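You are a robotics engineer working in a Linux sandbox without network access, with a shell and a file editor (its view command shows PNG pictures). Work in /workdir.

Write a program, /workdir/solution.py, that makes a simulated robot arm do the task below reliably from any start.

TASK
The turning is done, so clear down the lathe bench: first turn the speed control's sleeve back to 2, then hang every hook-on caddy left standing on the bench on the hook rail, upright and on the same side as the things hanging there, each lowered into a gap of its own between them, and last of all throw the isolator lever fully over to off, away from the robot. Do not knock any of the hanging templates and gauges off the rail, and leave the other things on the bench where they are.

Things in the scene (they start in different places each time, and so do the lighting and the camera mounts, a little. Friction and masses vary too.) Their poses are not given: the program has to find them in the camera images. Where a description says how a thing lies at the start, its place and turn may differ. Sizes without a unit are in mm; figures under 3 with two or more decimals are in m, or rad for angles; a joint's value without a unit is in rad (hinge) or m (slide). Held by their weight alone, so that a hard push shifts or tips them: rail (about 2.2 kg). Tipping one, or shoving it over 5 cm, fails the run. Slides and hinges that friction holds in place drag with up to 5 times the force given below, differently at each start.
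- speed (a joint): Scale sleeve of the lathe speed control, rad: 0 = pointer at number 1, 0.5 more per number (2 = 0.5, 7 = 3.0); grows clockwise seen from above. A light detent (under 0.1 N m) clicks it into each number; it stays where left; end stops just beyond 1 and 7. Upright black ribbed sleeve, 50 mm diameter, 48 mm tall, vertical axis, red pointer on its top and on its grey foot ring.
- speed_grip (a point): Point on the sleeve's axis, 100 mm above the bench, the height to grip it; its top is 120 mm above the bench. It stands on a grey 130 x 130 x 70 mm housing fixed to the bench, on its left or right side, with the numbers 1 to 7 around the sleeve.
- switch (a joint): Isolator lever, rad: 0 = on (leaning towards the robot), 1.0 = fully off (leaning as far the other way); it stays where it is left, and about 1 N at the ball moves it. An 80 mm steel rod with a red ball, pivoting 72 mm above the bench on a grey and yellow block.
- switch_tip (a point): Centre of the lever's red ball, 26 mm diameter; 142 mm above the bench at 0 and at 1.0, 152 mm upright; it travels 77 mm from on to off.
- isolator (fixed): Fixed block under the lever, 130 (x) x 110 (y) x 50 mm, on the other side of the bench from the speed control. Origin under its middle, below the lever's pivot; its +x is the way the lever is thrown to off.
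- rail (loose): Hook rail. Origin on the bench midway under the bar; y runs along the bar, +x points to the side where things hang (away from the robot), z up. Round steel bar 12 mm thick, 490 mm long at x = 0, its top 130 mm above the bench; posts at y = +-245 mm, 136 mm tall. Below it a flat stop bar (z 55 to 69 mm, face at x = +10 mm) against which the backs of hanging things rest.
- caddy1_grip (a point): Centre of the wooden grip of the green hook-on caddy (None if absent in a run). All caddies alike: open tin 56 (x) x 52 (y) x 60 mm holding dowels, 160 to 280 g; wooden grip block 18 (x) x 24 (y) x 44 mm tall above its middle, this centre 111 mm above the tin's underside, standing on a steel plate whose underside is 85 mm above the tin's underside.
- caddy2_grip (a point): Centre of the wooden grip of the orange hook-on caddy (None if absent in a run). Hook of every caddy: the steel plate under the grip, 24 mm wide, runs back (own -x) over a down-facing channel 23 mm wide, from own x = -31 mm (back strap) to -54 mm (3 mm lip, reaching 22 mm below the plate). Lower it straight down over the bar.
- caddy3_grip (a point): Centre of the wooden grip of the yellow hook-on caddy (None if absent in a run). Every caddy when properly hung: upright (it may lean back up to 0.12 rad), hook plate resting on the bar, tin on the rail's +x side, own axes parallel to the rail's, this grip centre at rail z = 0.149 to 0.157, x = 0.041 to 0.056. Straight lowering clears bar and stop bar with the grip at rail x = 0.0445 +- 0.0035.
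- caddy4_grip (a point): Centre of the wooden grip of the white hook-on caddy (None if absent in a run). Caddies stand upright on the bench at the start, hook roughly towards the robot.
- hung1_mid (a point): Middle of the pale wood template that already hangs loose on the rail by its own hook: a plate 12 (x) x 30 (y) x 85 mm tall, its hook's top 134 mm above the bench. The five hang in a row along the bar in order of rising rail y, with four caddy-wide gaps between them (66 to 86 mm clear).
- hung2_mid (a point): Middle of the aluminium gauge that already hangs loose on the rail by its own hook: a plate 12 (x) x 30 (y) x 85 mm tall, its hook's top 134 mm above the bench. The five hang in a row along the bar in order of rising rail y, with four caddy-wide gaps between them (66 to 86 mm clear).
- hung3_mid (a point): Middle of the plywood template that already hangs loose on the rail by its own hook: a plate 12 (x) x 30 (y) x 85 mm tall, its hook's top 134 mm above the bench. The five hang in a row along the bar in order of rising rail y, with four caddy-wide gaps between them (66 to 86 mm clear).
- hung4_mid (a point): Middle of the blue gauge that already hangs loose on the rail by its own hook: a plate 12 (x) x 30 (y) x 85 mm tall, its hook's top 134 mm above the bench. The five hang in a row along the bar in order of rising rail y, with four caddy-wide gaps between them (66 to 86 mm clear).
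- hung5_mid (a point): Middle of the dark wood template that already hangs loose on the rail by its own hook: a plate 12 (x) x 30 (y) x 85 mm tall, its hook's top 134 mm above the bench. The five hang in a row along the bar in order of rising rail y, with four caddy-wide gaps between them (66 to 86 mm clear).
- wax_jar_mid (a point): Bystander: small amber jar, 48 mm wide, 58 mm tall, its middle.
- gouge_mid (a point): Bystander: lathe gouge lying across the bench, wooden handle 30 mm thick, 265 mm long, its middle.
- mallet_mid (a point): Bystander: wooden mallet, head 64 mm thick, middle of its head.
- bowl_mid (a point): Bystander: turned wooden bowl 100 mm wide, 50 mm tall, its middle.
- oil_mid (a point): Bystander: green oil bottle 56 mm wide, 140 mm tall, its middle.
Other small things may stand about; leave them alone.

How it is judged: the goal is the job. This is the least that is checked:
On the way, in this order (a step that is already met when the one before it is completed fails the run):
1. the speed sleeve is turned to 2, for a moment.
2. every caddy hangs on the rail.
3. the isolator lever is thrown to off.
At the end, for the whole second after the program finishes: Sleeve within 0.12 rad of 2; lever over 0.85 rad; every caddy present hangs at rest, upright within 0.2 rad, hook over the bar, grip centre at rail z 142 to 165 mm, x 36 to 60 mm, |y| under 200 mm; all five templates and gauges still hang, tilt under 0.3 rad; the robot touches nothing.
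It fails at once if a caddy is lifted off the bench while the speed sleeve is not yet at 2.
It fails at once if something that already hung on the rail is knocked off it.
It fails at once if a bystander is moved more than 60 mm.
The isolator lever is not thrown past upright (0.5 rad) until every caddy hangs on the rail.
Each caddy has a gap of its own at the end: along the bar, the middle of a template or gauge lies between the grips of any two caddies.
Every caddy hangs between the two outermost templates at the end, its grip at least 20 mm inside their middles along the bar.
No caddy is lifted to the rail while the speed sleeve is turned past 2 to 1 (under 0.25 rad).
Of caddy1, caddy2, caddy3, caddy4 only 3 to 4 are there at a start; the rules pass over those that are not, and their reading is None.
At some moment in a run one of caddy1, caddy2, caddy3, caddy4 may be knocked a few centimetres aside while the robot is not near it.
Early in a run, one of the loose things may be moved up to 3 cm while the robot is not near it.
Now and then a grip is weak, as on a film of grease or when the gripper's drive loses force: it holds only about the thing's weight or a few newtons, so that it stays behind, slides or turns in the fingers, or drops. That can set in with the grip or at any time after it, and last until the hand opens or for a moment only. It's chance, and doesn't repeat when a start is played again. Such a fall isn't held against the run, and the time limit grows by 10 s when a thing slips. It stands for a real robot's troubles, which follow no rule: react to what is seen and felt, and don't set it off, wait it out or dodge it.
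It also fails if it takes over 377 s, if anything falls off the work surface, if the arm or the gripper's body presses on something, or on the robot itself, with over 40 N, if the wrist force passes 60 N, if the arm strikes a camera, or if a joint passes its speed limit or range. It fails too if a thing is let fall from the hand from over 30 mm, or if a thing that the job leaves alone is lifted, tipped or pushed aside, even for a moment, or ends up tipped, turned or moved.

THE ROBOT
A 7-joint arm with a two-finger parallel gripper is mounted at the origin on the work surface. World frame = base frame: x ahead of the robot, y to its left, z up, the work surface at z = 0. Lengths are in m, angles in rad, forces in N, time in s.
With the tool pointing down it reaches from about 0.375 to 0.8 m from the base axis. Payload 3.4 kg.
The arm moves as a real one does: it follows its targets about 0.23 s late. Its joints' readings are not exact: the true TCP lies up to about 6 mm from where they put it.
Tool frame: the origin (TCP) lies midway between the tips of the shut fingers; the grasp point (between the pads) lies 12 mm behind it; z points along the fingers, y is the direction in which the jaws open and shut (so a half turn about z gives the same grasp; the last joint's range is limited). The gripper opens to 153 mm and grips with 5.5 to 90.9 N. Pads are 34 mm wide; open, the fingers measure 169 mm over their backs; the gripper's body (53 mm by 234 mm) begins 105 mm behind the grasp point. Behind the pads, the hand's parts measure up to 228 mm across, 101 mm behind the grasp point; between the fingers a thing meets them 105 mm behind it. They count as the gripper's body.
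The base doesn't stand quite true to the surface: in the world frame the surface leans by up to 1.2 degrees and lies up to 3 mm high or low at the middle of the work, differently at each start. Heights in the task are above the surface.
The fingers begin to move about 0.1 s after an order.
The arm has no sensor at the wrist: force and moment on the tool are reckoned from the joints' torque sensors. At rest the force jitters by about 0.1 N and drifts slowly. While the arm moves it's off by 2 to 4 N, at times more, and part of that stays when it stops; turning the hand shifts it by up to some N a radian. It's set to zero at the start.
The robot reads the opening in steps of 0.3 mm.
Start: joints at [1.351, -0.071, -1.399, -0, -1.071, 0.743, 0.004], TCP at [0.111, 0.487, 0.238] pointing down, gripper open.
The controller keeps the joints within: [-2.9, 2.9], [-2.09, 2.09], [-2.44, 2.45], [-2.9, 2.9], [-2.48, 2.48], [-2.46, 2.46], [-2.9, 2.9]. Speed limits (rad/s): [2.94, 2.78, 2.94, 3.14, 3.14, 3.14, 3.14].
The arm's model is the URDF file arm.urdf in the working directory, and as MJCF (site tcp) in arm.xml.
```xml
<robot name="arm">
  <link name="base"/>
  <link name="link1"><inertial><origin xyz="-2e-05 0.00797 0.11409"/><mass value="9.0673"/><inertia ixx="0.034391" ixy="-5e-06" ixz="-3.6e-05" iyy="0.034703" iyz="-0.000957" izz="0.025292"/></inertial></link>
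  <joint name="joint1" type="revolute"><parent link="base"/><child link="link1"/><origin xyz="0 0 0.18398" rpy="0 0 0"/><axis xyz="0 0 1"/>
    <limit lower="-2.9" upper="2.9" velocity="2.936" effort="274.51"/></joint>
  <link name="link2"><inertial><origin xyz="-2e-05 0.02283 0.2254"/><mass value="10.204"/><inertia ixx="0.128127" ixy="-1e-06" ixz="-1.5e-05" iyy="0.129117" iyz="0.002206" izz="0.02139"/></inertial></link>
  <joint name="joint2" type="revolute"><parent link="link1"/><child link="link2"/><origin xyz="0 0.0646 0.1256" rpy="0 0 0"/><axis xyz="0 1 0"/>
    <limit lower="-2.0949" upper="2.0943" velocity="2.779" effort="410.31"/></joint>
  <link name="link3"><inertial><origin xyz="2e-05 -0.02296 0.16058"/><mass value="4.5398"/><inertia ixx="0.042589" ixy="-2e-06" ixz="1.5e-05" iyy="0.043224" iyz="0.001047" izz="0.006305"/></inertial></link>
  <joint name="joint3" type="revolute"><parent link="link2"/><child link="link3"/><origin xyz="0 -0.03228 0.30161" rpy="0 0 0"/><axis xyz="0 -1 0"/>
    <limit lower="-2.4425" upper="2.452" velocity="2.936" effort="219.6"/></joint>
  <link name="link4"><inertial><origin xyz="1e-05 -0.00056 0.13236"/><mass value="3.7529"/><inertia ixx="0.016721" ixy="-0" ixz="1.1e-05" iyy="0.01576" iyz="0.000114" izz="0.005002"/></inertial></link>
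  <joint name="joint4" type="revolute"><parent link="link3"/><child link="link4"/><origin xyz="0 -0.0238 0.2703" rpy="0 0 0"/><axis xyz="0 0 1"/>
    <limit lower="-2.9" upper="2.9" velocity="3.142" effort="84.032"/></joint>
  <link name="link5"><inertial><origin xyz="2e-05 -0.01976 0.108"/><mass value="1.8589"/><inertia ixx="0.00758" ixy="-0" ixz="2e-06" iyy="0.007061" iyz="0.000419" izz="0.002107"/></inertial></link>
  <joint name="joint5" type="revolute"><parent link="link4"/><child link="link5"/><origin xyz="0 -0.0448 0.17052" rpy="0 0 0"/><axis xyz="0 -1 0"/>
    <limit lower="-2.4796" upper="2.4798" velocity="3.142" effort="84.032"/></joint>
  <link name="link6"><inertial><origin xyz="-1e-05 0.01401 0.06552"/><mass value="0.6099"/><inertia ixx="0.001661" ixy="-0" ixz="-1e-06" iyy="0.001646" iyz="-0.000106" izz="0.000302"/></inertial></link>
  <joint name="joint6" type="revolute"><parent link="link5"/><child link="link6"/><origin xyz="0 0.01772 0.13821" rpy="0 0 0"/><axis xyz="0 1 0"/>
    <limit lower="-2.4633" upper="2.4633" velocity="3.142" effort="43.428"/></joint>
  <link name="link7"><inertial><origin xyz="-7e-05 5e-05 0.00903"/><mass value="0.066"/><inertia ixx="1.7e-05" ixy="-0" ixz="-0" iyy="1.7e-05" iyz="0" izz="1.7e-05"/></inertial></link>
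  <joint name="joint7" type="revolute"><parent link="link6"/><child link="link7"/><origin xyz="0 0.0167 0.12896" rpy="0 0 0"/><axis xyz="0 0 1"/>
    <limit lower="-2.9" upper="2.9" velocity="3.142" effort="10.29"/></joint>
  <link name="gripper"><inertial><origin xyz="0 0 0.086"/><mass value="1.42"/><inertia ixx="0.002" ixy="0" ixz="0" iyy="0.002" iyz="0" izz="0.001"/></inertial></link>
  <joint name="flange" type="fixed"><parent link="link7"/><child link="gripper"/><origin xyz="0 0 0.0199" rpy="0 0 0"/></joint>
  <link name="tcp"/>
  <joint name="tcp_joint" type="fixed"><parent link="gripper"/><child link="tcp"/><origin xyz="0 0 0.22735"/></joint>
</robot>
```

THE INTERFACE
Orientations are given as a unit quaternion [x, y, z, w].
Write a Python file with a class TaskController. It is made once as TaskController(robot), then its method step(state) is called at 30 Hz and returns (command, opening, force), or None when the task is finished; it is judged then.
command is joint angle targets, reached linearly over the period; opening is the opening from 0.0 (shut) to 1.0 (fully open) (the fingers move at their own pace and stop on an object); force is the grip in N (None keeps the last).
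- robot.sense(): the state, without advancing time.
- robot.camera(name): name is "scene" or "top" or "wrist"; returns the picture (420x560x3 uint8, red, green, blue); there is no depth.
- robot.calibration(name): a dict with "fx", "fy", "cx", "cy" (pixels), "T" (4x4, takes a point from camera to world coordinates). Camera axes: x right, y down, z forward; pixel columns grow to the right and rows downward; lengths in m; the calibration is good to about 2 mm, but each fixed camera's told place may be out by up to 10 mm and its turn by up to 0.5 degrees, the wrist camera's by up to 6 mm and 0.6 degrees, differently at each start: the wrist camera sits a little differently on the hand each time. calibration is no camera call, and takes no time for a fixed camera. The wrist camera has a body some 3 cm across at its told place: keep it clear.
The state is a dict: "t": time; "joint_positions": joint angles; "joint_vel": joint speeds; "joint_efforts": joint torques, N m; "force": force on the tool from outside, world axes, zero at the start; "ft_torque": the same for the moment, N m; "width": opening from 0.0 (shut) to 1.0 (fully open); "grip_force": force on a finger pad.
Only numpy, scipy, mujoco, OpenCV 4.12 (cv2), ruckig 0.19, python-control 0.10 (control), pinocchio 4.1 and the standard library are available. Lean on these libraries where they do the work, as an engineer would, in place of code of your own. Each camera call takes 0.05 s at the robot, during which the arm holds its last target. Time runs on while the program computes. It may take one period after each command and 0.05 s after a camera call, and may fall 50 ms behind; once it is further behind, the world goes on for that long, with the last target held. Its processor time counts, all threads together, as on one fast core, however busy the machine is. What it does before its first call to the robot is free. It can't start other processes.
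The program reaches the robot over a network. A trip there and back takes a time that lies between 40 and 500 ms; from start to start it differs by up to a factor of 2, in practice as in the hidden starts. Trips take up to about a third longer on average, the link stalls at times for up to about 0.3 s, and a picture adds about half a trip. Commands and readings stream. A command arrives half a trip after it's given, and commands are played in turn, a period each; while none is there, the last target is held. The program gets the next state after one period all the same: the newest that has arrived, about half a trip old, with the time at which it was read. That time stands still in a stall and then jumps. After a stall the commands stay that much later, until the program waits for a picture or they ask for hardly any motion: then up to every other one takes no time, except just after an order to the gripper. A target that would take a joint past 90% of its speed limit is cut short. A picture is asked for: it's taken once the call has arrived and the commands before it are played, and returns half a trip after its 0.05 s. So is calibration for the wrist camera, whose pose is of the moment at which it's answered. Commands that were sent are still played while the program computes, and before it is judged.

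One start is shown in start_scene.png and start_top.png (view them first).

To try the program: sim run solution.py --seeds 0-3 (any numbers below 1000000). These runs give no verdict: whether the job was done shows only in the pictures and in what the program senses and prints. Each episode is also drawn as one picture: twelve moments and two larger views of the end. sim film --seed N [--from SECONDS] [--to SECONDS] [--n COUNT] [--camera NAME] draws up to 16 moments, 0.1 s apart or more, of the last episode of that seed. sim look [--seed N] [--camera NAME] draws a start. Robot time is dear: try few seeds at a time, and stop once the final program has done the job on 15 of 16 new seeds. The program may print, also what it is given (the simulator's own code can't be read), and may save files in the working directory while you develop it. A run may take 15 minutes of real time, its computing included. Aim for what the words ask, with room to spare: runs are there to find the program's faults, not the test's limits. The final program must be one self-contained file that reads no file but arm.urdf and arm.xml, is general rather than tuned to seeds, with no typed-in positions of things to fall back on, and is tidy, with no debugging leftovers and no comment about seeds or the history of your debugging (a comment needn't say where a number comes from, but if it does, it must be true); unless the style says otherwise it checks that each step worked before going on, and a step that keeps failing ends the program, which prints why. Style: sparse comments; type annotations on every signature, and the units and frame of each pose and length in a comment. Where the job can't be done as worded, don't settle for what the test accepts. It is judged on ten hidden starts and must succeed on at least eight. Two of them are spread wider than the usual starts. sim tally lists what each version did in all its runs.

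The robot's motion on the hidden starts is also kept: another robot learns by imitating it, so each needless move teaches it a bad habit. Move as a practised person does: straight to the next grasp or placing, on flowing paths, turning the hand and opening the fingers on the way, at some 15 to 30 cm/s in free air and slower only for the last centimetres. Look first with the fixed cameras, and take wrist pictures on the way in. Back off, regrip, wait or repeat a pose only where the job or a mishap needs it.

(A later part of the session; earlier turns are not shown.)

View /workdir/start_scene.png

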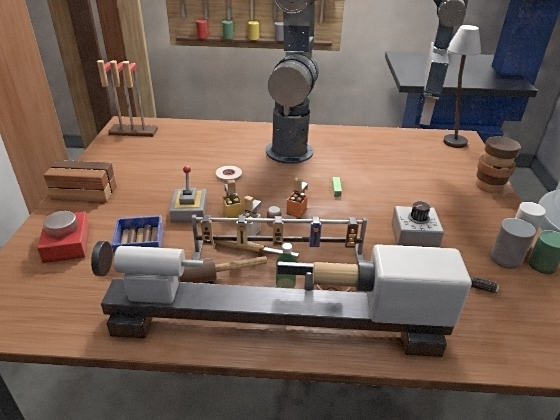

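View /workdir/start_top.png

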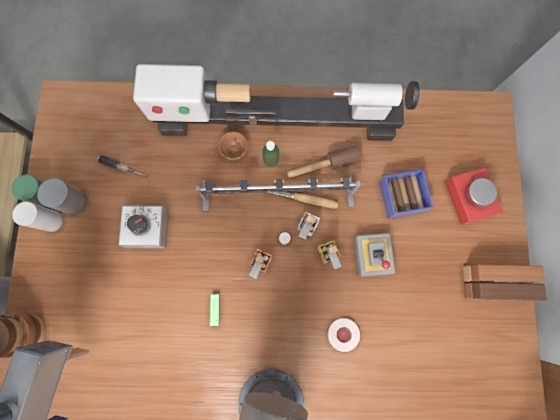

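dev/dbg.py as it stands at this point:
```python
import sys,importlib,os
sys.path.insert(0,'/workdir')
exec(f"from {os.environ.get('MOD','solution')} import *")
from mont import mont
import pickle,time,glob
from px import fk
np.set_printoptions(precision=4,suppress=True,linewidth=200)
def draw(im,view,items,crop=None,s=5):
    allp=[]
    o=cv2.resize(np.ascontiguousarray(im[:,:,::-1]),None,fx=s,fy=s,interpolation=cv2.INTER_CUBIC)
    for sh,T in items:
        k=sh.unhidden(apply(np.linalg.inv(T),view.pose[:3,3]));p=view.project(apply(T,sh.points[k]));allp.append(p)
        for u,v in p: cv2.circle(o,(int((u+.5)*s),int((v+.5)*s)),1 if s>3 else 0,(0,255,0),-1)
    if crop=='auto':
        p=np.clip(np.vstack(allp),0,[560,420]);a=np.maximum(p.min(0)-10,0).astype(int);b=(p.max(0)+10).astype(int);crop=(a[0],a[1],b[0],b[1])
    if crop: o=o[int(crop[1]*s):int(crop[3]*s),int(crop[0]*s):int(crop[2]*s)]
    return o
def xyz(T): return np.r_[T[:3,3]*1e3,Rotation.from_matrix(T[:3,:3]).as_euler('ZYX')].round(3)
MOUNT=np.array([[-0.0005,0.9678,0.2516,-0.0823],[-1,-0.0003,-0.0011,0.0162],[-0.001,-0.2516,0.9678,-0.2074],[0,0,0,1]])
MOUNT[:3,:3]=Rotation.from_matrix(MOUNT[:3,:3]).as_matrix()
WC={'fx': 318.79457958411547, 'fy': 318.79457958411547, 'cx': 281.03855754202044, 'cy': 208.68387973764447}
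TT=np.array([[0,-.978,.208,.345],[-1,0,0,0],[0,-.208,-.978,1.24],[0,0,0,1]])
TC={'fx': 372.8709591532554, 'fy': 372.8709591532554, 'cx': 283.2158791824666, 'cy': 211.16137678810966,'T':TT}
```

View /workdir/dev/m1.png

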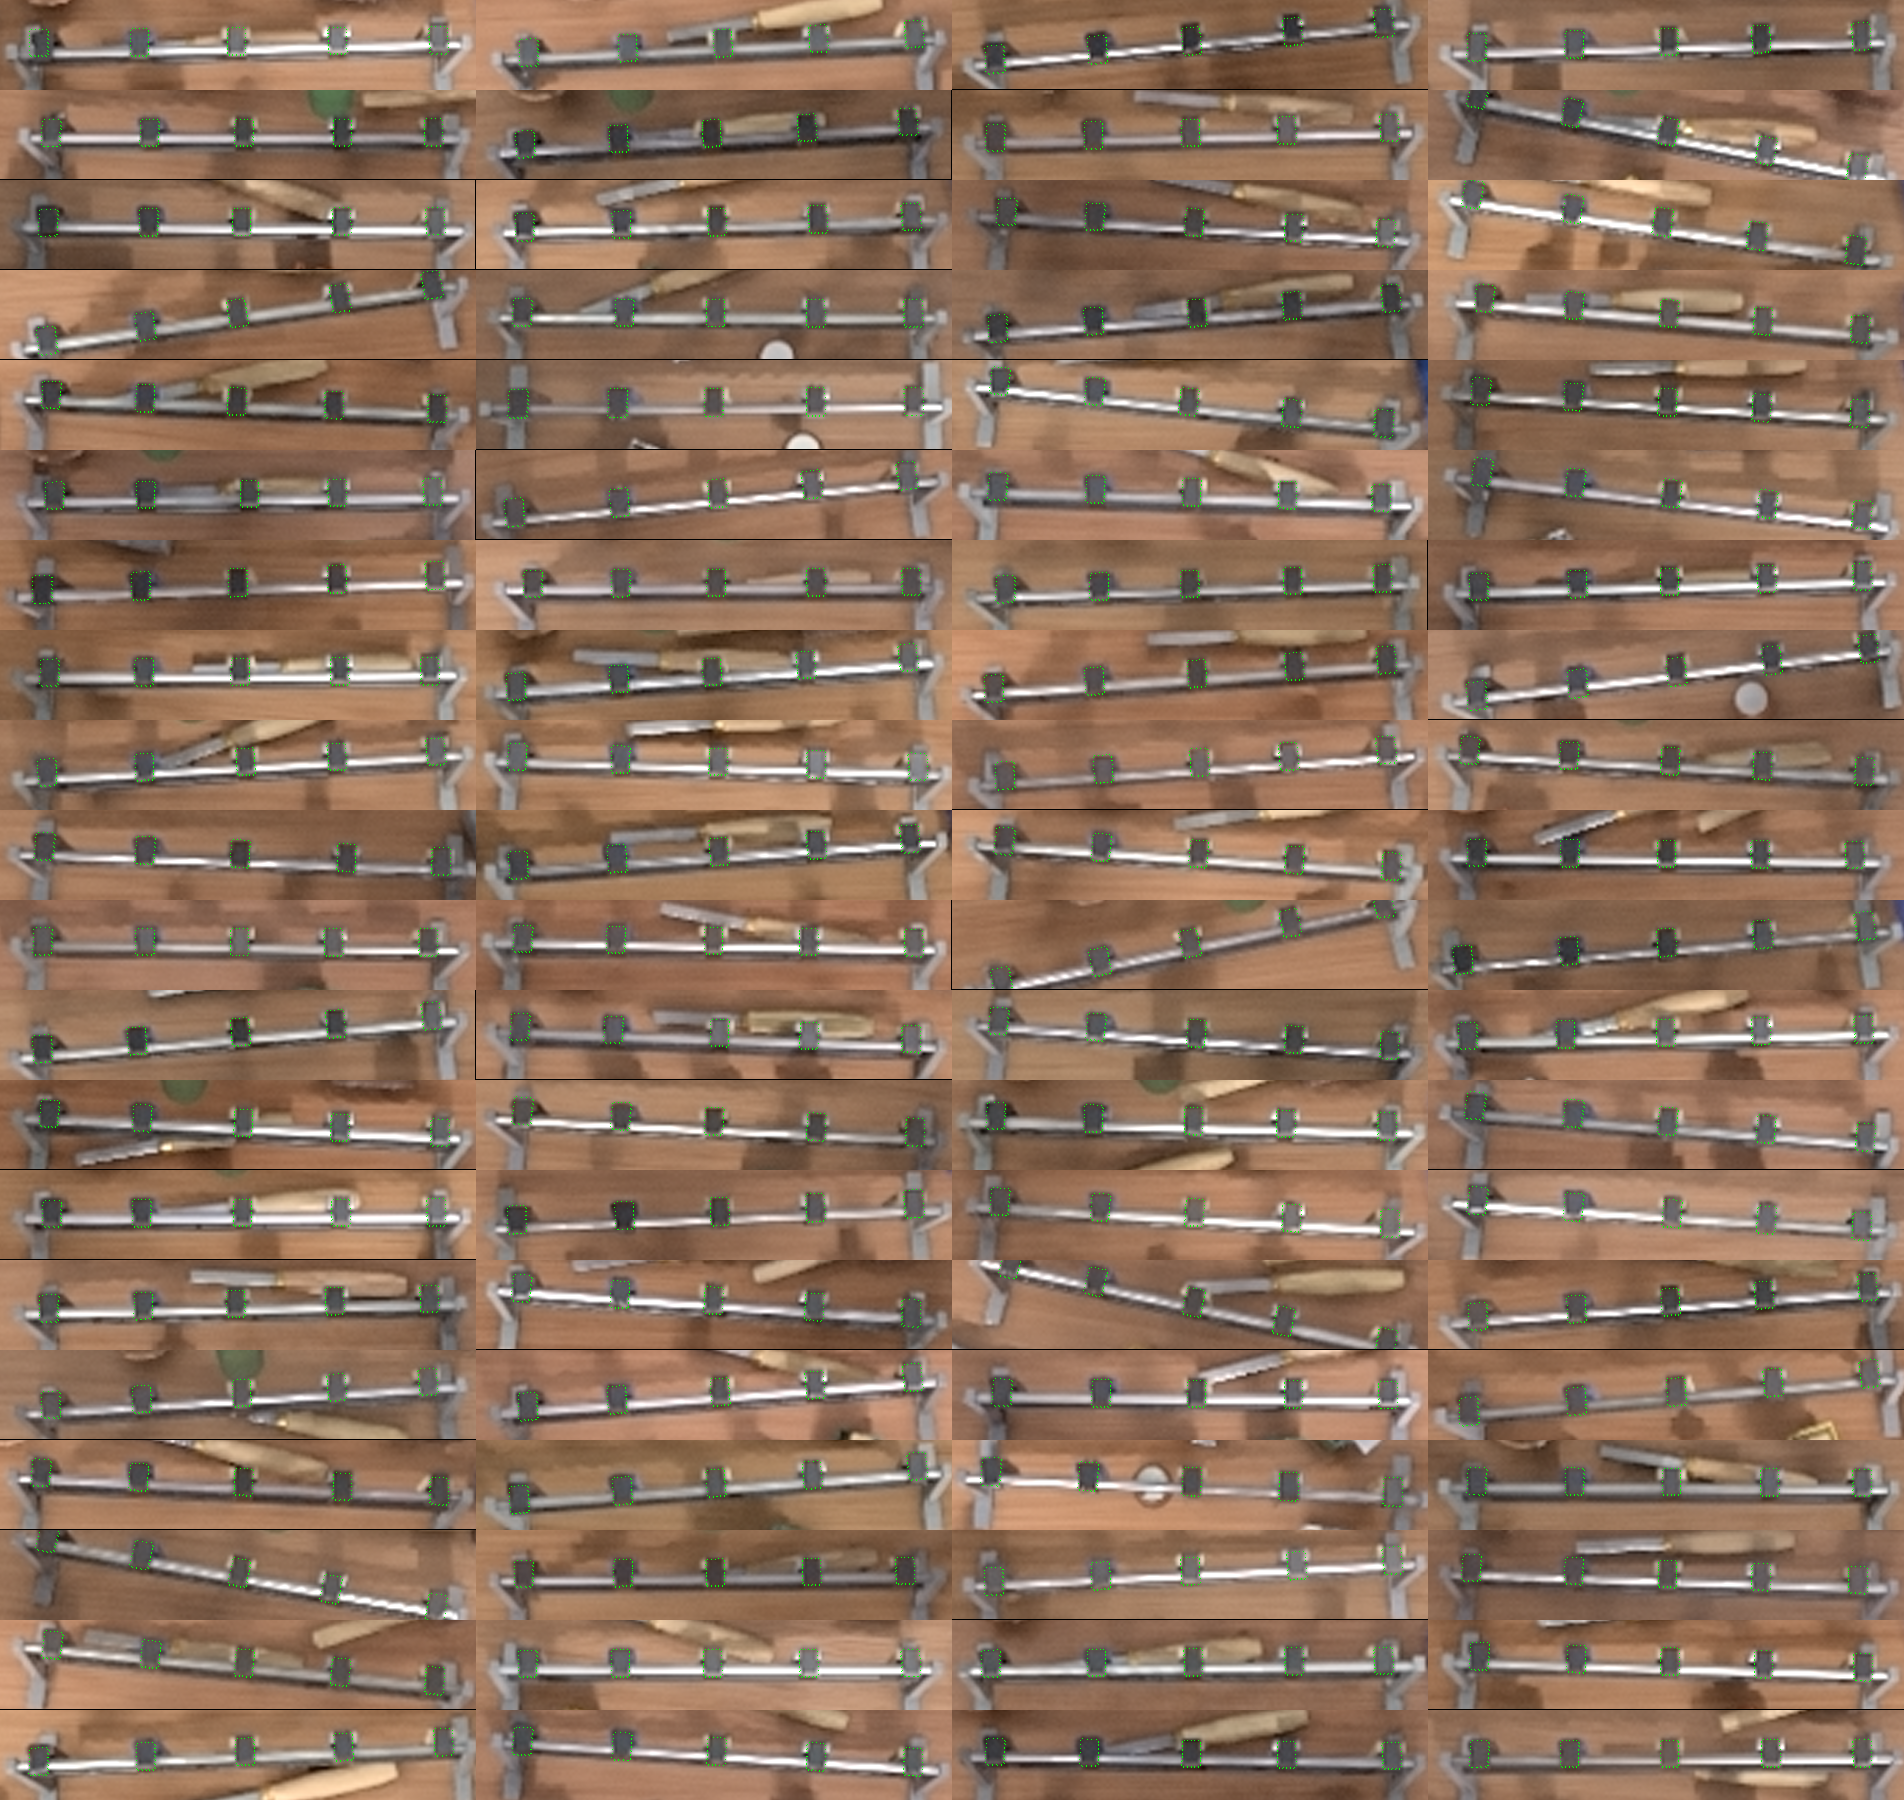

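```bash
cd /workdir/dev; cat > a8.py <<'E'
from dbg import *
out=[]
for s in (1,25,69,75,56):
    im=cv2.imread(f'looks/top_{s}.png')[:,:,::-1].copy();v=View(im,TC,TT)
    i=v.find(ISOLATOR,ISOLATOR_CUES,WORK_AREA,WORK_REACH,np.arange(-1.2,1.3,.15),.005,ON_BENCH,2)[0][0];v.hide(ISOLATOR_TOP,i)
    p,q=v.search(HOUSING_CUES,WORK_AREA,WORK_REACH,np.arange(-.75,.8,.1),.005,2)[0]
    h,sc=v.find(HOUSING,HOUSING_CUES,WORK_AREA,WORK_REACH,np.arange(-.75,.8,.1),.005,ON_BENCH,2)[0];print(s,xyz(p),q,xyz(h),sc)
    out.append(draw(im,v,[(HOUSING,h)],'auto',5))
log,pics=pickle.load(open('data/p1.pkl','rb'));P={p['name']:p for p in pics}
M=wrist_mount(P['start']['im'],WC,MOUNT,.153)
def V(n):
    p=P[n];T=fk(p['qc']);v=View(p['im'],WC,T@M);v.hide(hand_shape(p['st']['width']*.153),T);return v
def T(n,sh,cues,g,reach,yaws,k=1):
    v=V(n);t=time.process_time();r=v.find(sh,cues,g,(reach,reach),yaws,.002,CLOSE_UP,k,.1);print(n,[(xyz(p),round(q,2)) for p,q in r],round(time.process_time()-t,3))
    out.append(draw((P[n]['im']*(.6+.4*v.free[...,None])).astype(np.uint8),v,[(sh,r[0][0])],'auto',3 if sh is not CADDY else 4));return v,r[0][0]
for n in('sleeve','shut','white'):
    v,h=T(n,HOUSING,HOUSING_CUES,pose_of((.48,-.39,0),.3),.05,np.arange(-.2,.21,.05));print(read_speed(v,face_numbers(v,h)),yaw_of(face_numbers(v,h)))
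for n in('lever','green'):
    v,h=T(n,ISOLATOR,ISOLATOR_CUES,pose_of((.45,.37,0),0),.05,np.arange(-.2,.21,.05));print(read_lever(v,h))
for n,g in(('green',(.55,.17)),('rail26',(.55,.17)),('rail18',(.55,.17)),('orange',(.55,-.03)),('white',(.35,-.27))):
    T(n,CADDY,CADDY_CUES,pose_of((*g,0),-.3),.06,np.arange(-.5,.51,.1),2)
T('white',CADDY,CADDY_CUES,pose_of((*g,0),-.3),.12,np.arange(-3.1,3.1,.15),2)
hk=np.array([-216,-111,-6,99,207])*MM
for n in('rail26','rail18','green','orange'):
    v=V(n);rail=pose_of((.628,.035,0));y=(np.linalg.inv(rail)@v.pose)[1,3];sh=rail_shape(hk).moved((0,-y/MM,0));t=time.process_time()
    p,q=v.find(sh,hook_cues(hk,y),rail@pose_of((0,y,0)),(.045,.045),np.arange(-.15,.16,.025),.002,(0.005, 0.005, 0.002, 0.008, 0.008, 0.03),1,.1)[0]
    r=p@pose_of((0,-y,0));h=fit_hooks(v,r,hk,(5,3,2));print(n,xyz(r),q,h*1e3,time.process_time()-t);out.append(draw(P[n]['im'],v,[(rail_shape(h),r)],'auto',3.01))
mont([o[:560,:480] for o in out[:16]],6,'m1.png');mont(out[16:],4,'m2.png')
E
python a8.py
```

View /workdir/dev/m1.png

```text
1 [ 505.   -375.      0.      0.35    0.      0.  ] 0.8910317420959473 [ 504.446 -374.432   -0.       0.364    0.       0.   ] 0.48561808413472035
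25 [ 440.   -370.      0.     -0.15    0.      0.  ] 0.9199004173278809 [ 438.758 -364.709   -0.      -0.138    0.      -0.   ] 0.6725345297509087
69 [ 415.   -385.      0.     -0.25    0.      0.  ] 0.9266178607940674 [ 414.956 -385.644    0.      -0.229    0.       0.   ] 0.4577721641133726
75 [365.   340.     0.     0.05   0.     0.  ] 0.9133803248405457 [365.795 338.658  -0.      0.044   0.     -0.   ] 0.6174009041059251
56 [370.   405.     0.     0.05   0.     0.  ] 0.9117763042449951 [369.312 406.192  -0.      0.03    0.     -0.   ] 0.6469605082032742
sleeve [(array([ 483.036, -413.898,    0.907,    0.288,   -0.013,   -0.004]), 0.87)] 0.041
2.4878045468938814 0.28821780312018436
shut [(array([ 484.122, -412.247,    3.738,    0.293,    0.012,   -0.002]), 0.73)] 0.045
2.4882844839470626 0.29343008250672253
white [(array([ 473.977, -390.3  ,   -4.75 ,    0.297,    0.001,   -0.002]), 0.52)] 0.044
None 0.2969103088224297
lever [(array([459.85 , 342.507,   1.277,  -0.127,   0.   ,   0.003]), 0.66)] 0.028
0.030000000000000193
green [(array([459.119, 343.259,  -2.568,  -0.136,   0.005,  -0.005]), 0.84)] 0.034
1.6653345369377348e-16
green [(array([563.102, 152.134,  -2.415,  -0.242,   0.001,  -0.013]), 0.57), (array([609.615, 178.089,   3.526,  -0.119,   0.004,  -0.001]), 0.04)] 0.042
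rail26 [(array([563.608, 154.592,  -0.379,  -0.25 ,   0.006,  -0.012]), 0.75), (array([607.704, 185.238,  -0.575,   0.11 ,  -0.   ,   0.005]), 0.07)] 0.041
rail18 [(array([561.003, 155.367,  -3.279,  -0.252,   0.014,  -0.014]), 0.63), (array([607.641, 185.084,  -1.025,   0.22 ,   0.002,   0.   ]), 0.05)] 0.046
orange [(array([554.568, -50.283,  -2.063,  -0.219,   0.005,  -0.013]), 0.64), (array([495.238, -15.896,   0.107,   0.151,  -0.008,  -0.001]), 0.05)] 0.041
white [(array([ 348.29 , -304.548,   -0.106,   -0.703,   -0.007,   -0.008]), 0.51), (array([ 395.957, -290.644,   -1.756,   -0.503,    0.   ,    0.   ]), 0.03)] 0.042
white [(array([ 348.29 , -304.548,   -0.106,   -0.703,   -0.007,   -0.008]), 0.53), (array([ 329.01 , -246.476,    0.877,    1.571,   -0.   ,   -0.001]), 0.04)] 0.125
rail26 [640.601  14.405  -0.04    0.012   0.004  -0.02 ] 0.3963461384125419 [-216.     -111.       -5.8155   99.3498  209.5941] 0.13691296100000017
rail18 [632.953  19.442  -0.163  -0.018   0.01   -0.   ] 0.35617874085628176 [-216.     -111.       -3.6341   98.8726  206.9833] 0.13118677300000003
green [632.429  12.697   5.244  -0.017   0.011  -0.031] 0.32196081555135797 [-216.     -111.       -6.       99.0264  208.2555] 0.13022664199999978
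orange [632.353  16.096   1.011  -0.007   0.015  -0.002] 0.36702837707824876 [-216.     -110.7465   -5.6104   98.5357  207.    ] 0.153784586
```

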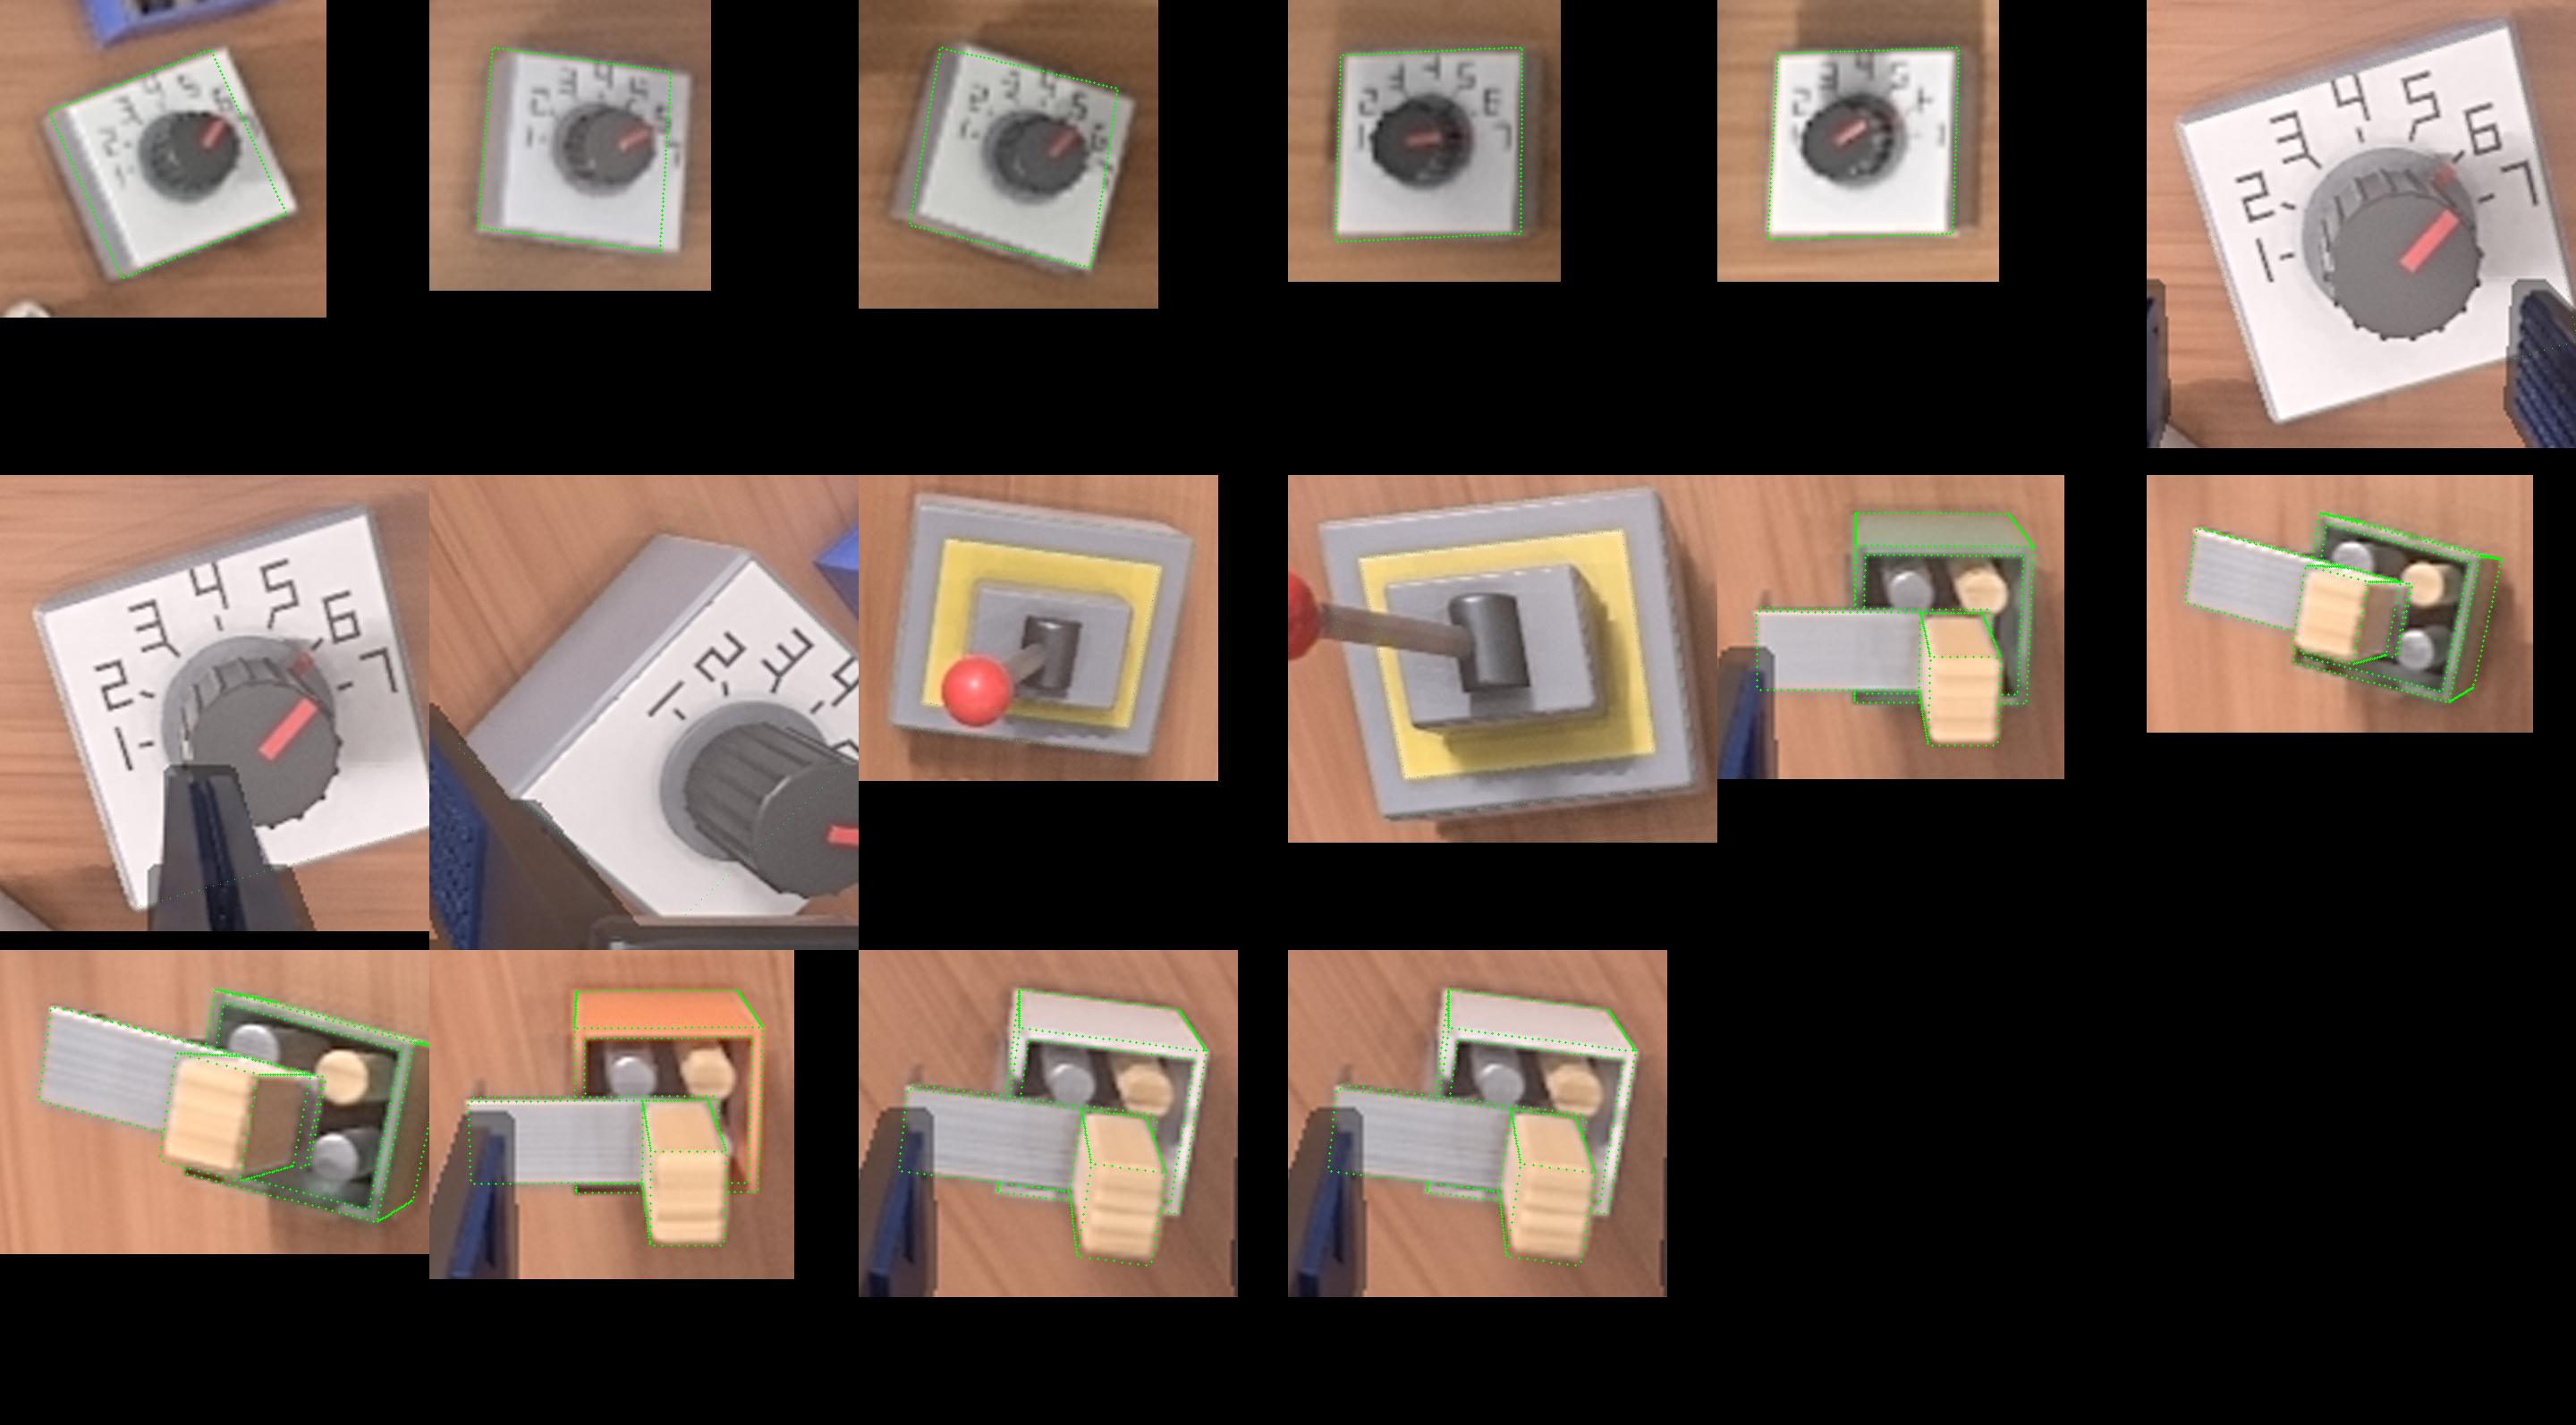

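View /workdir/dev/m2.png

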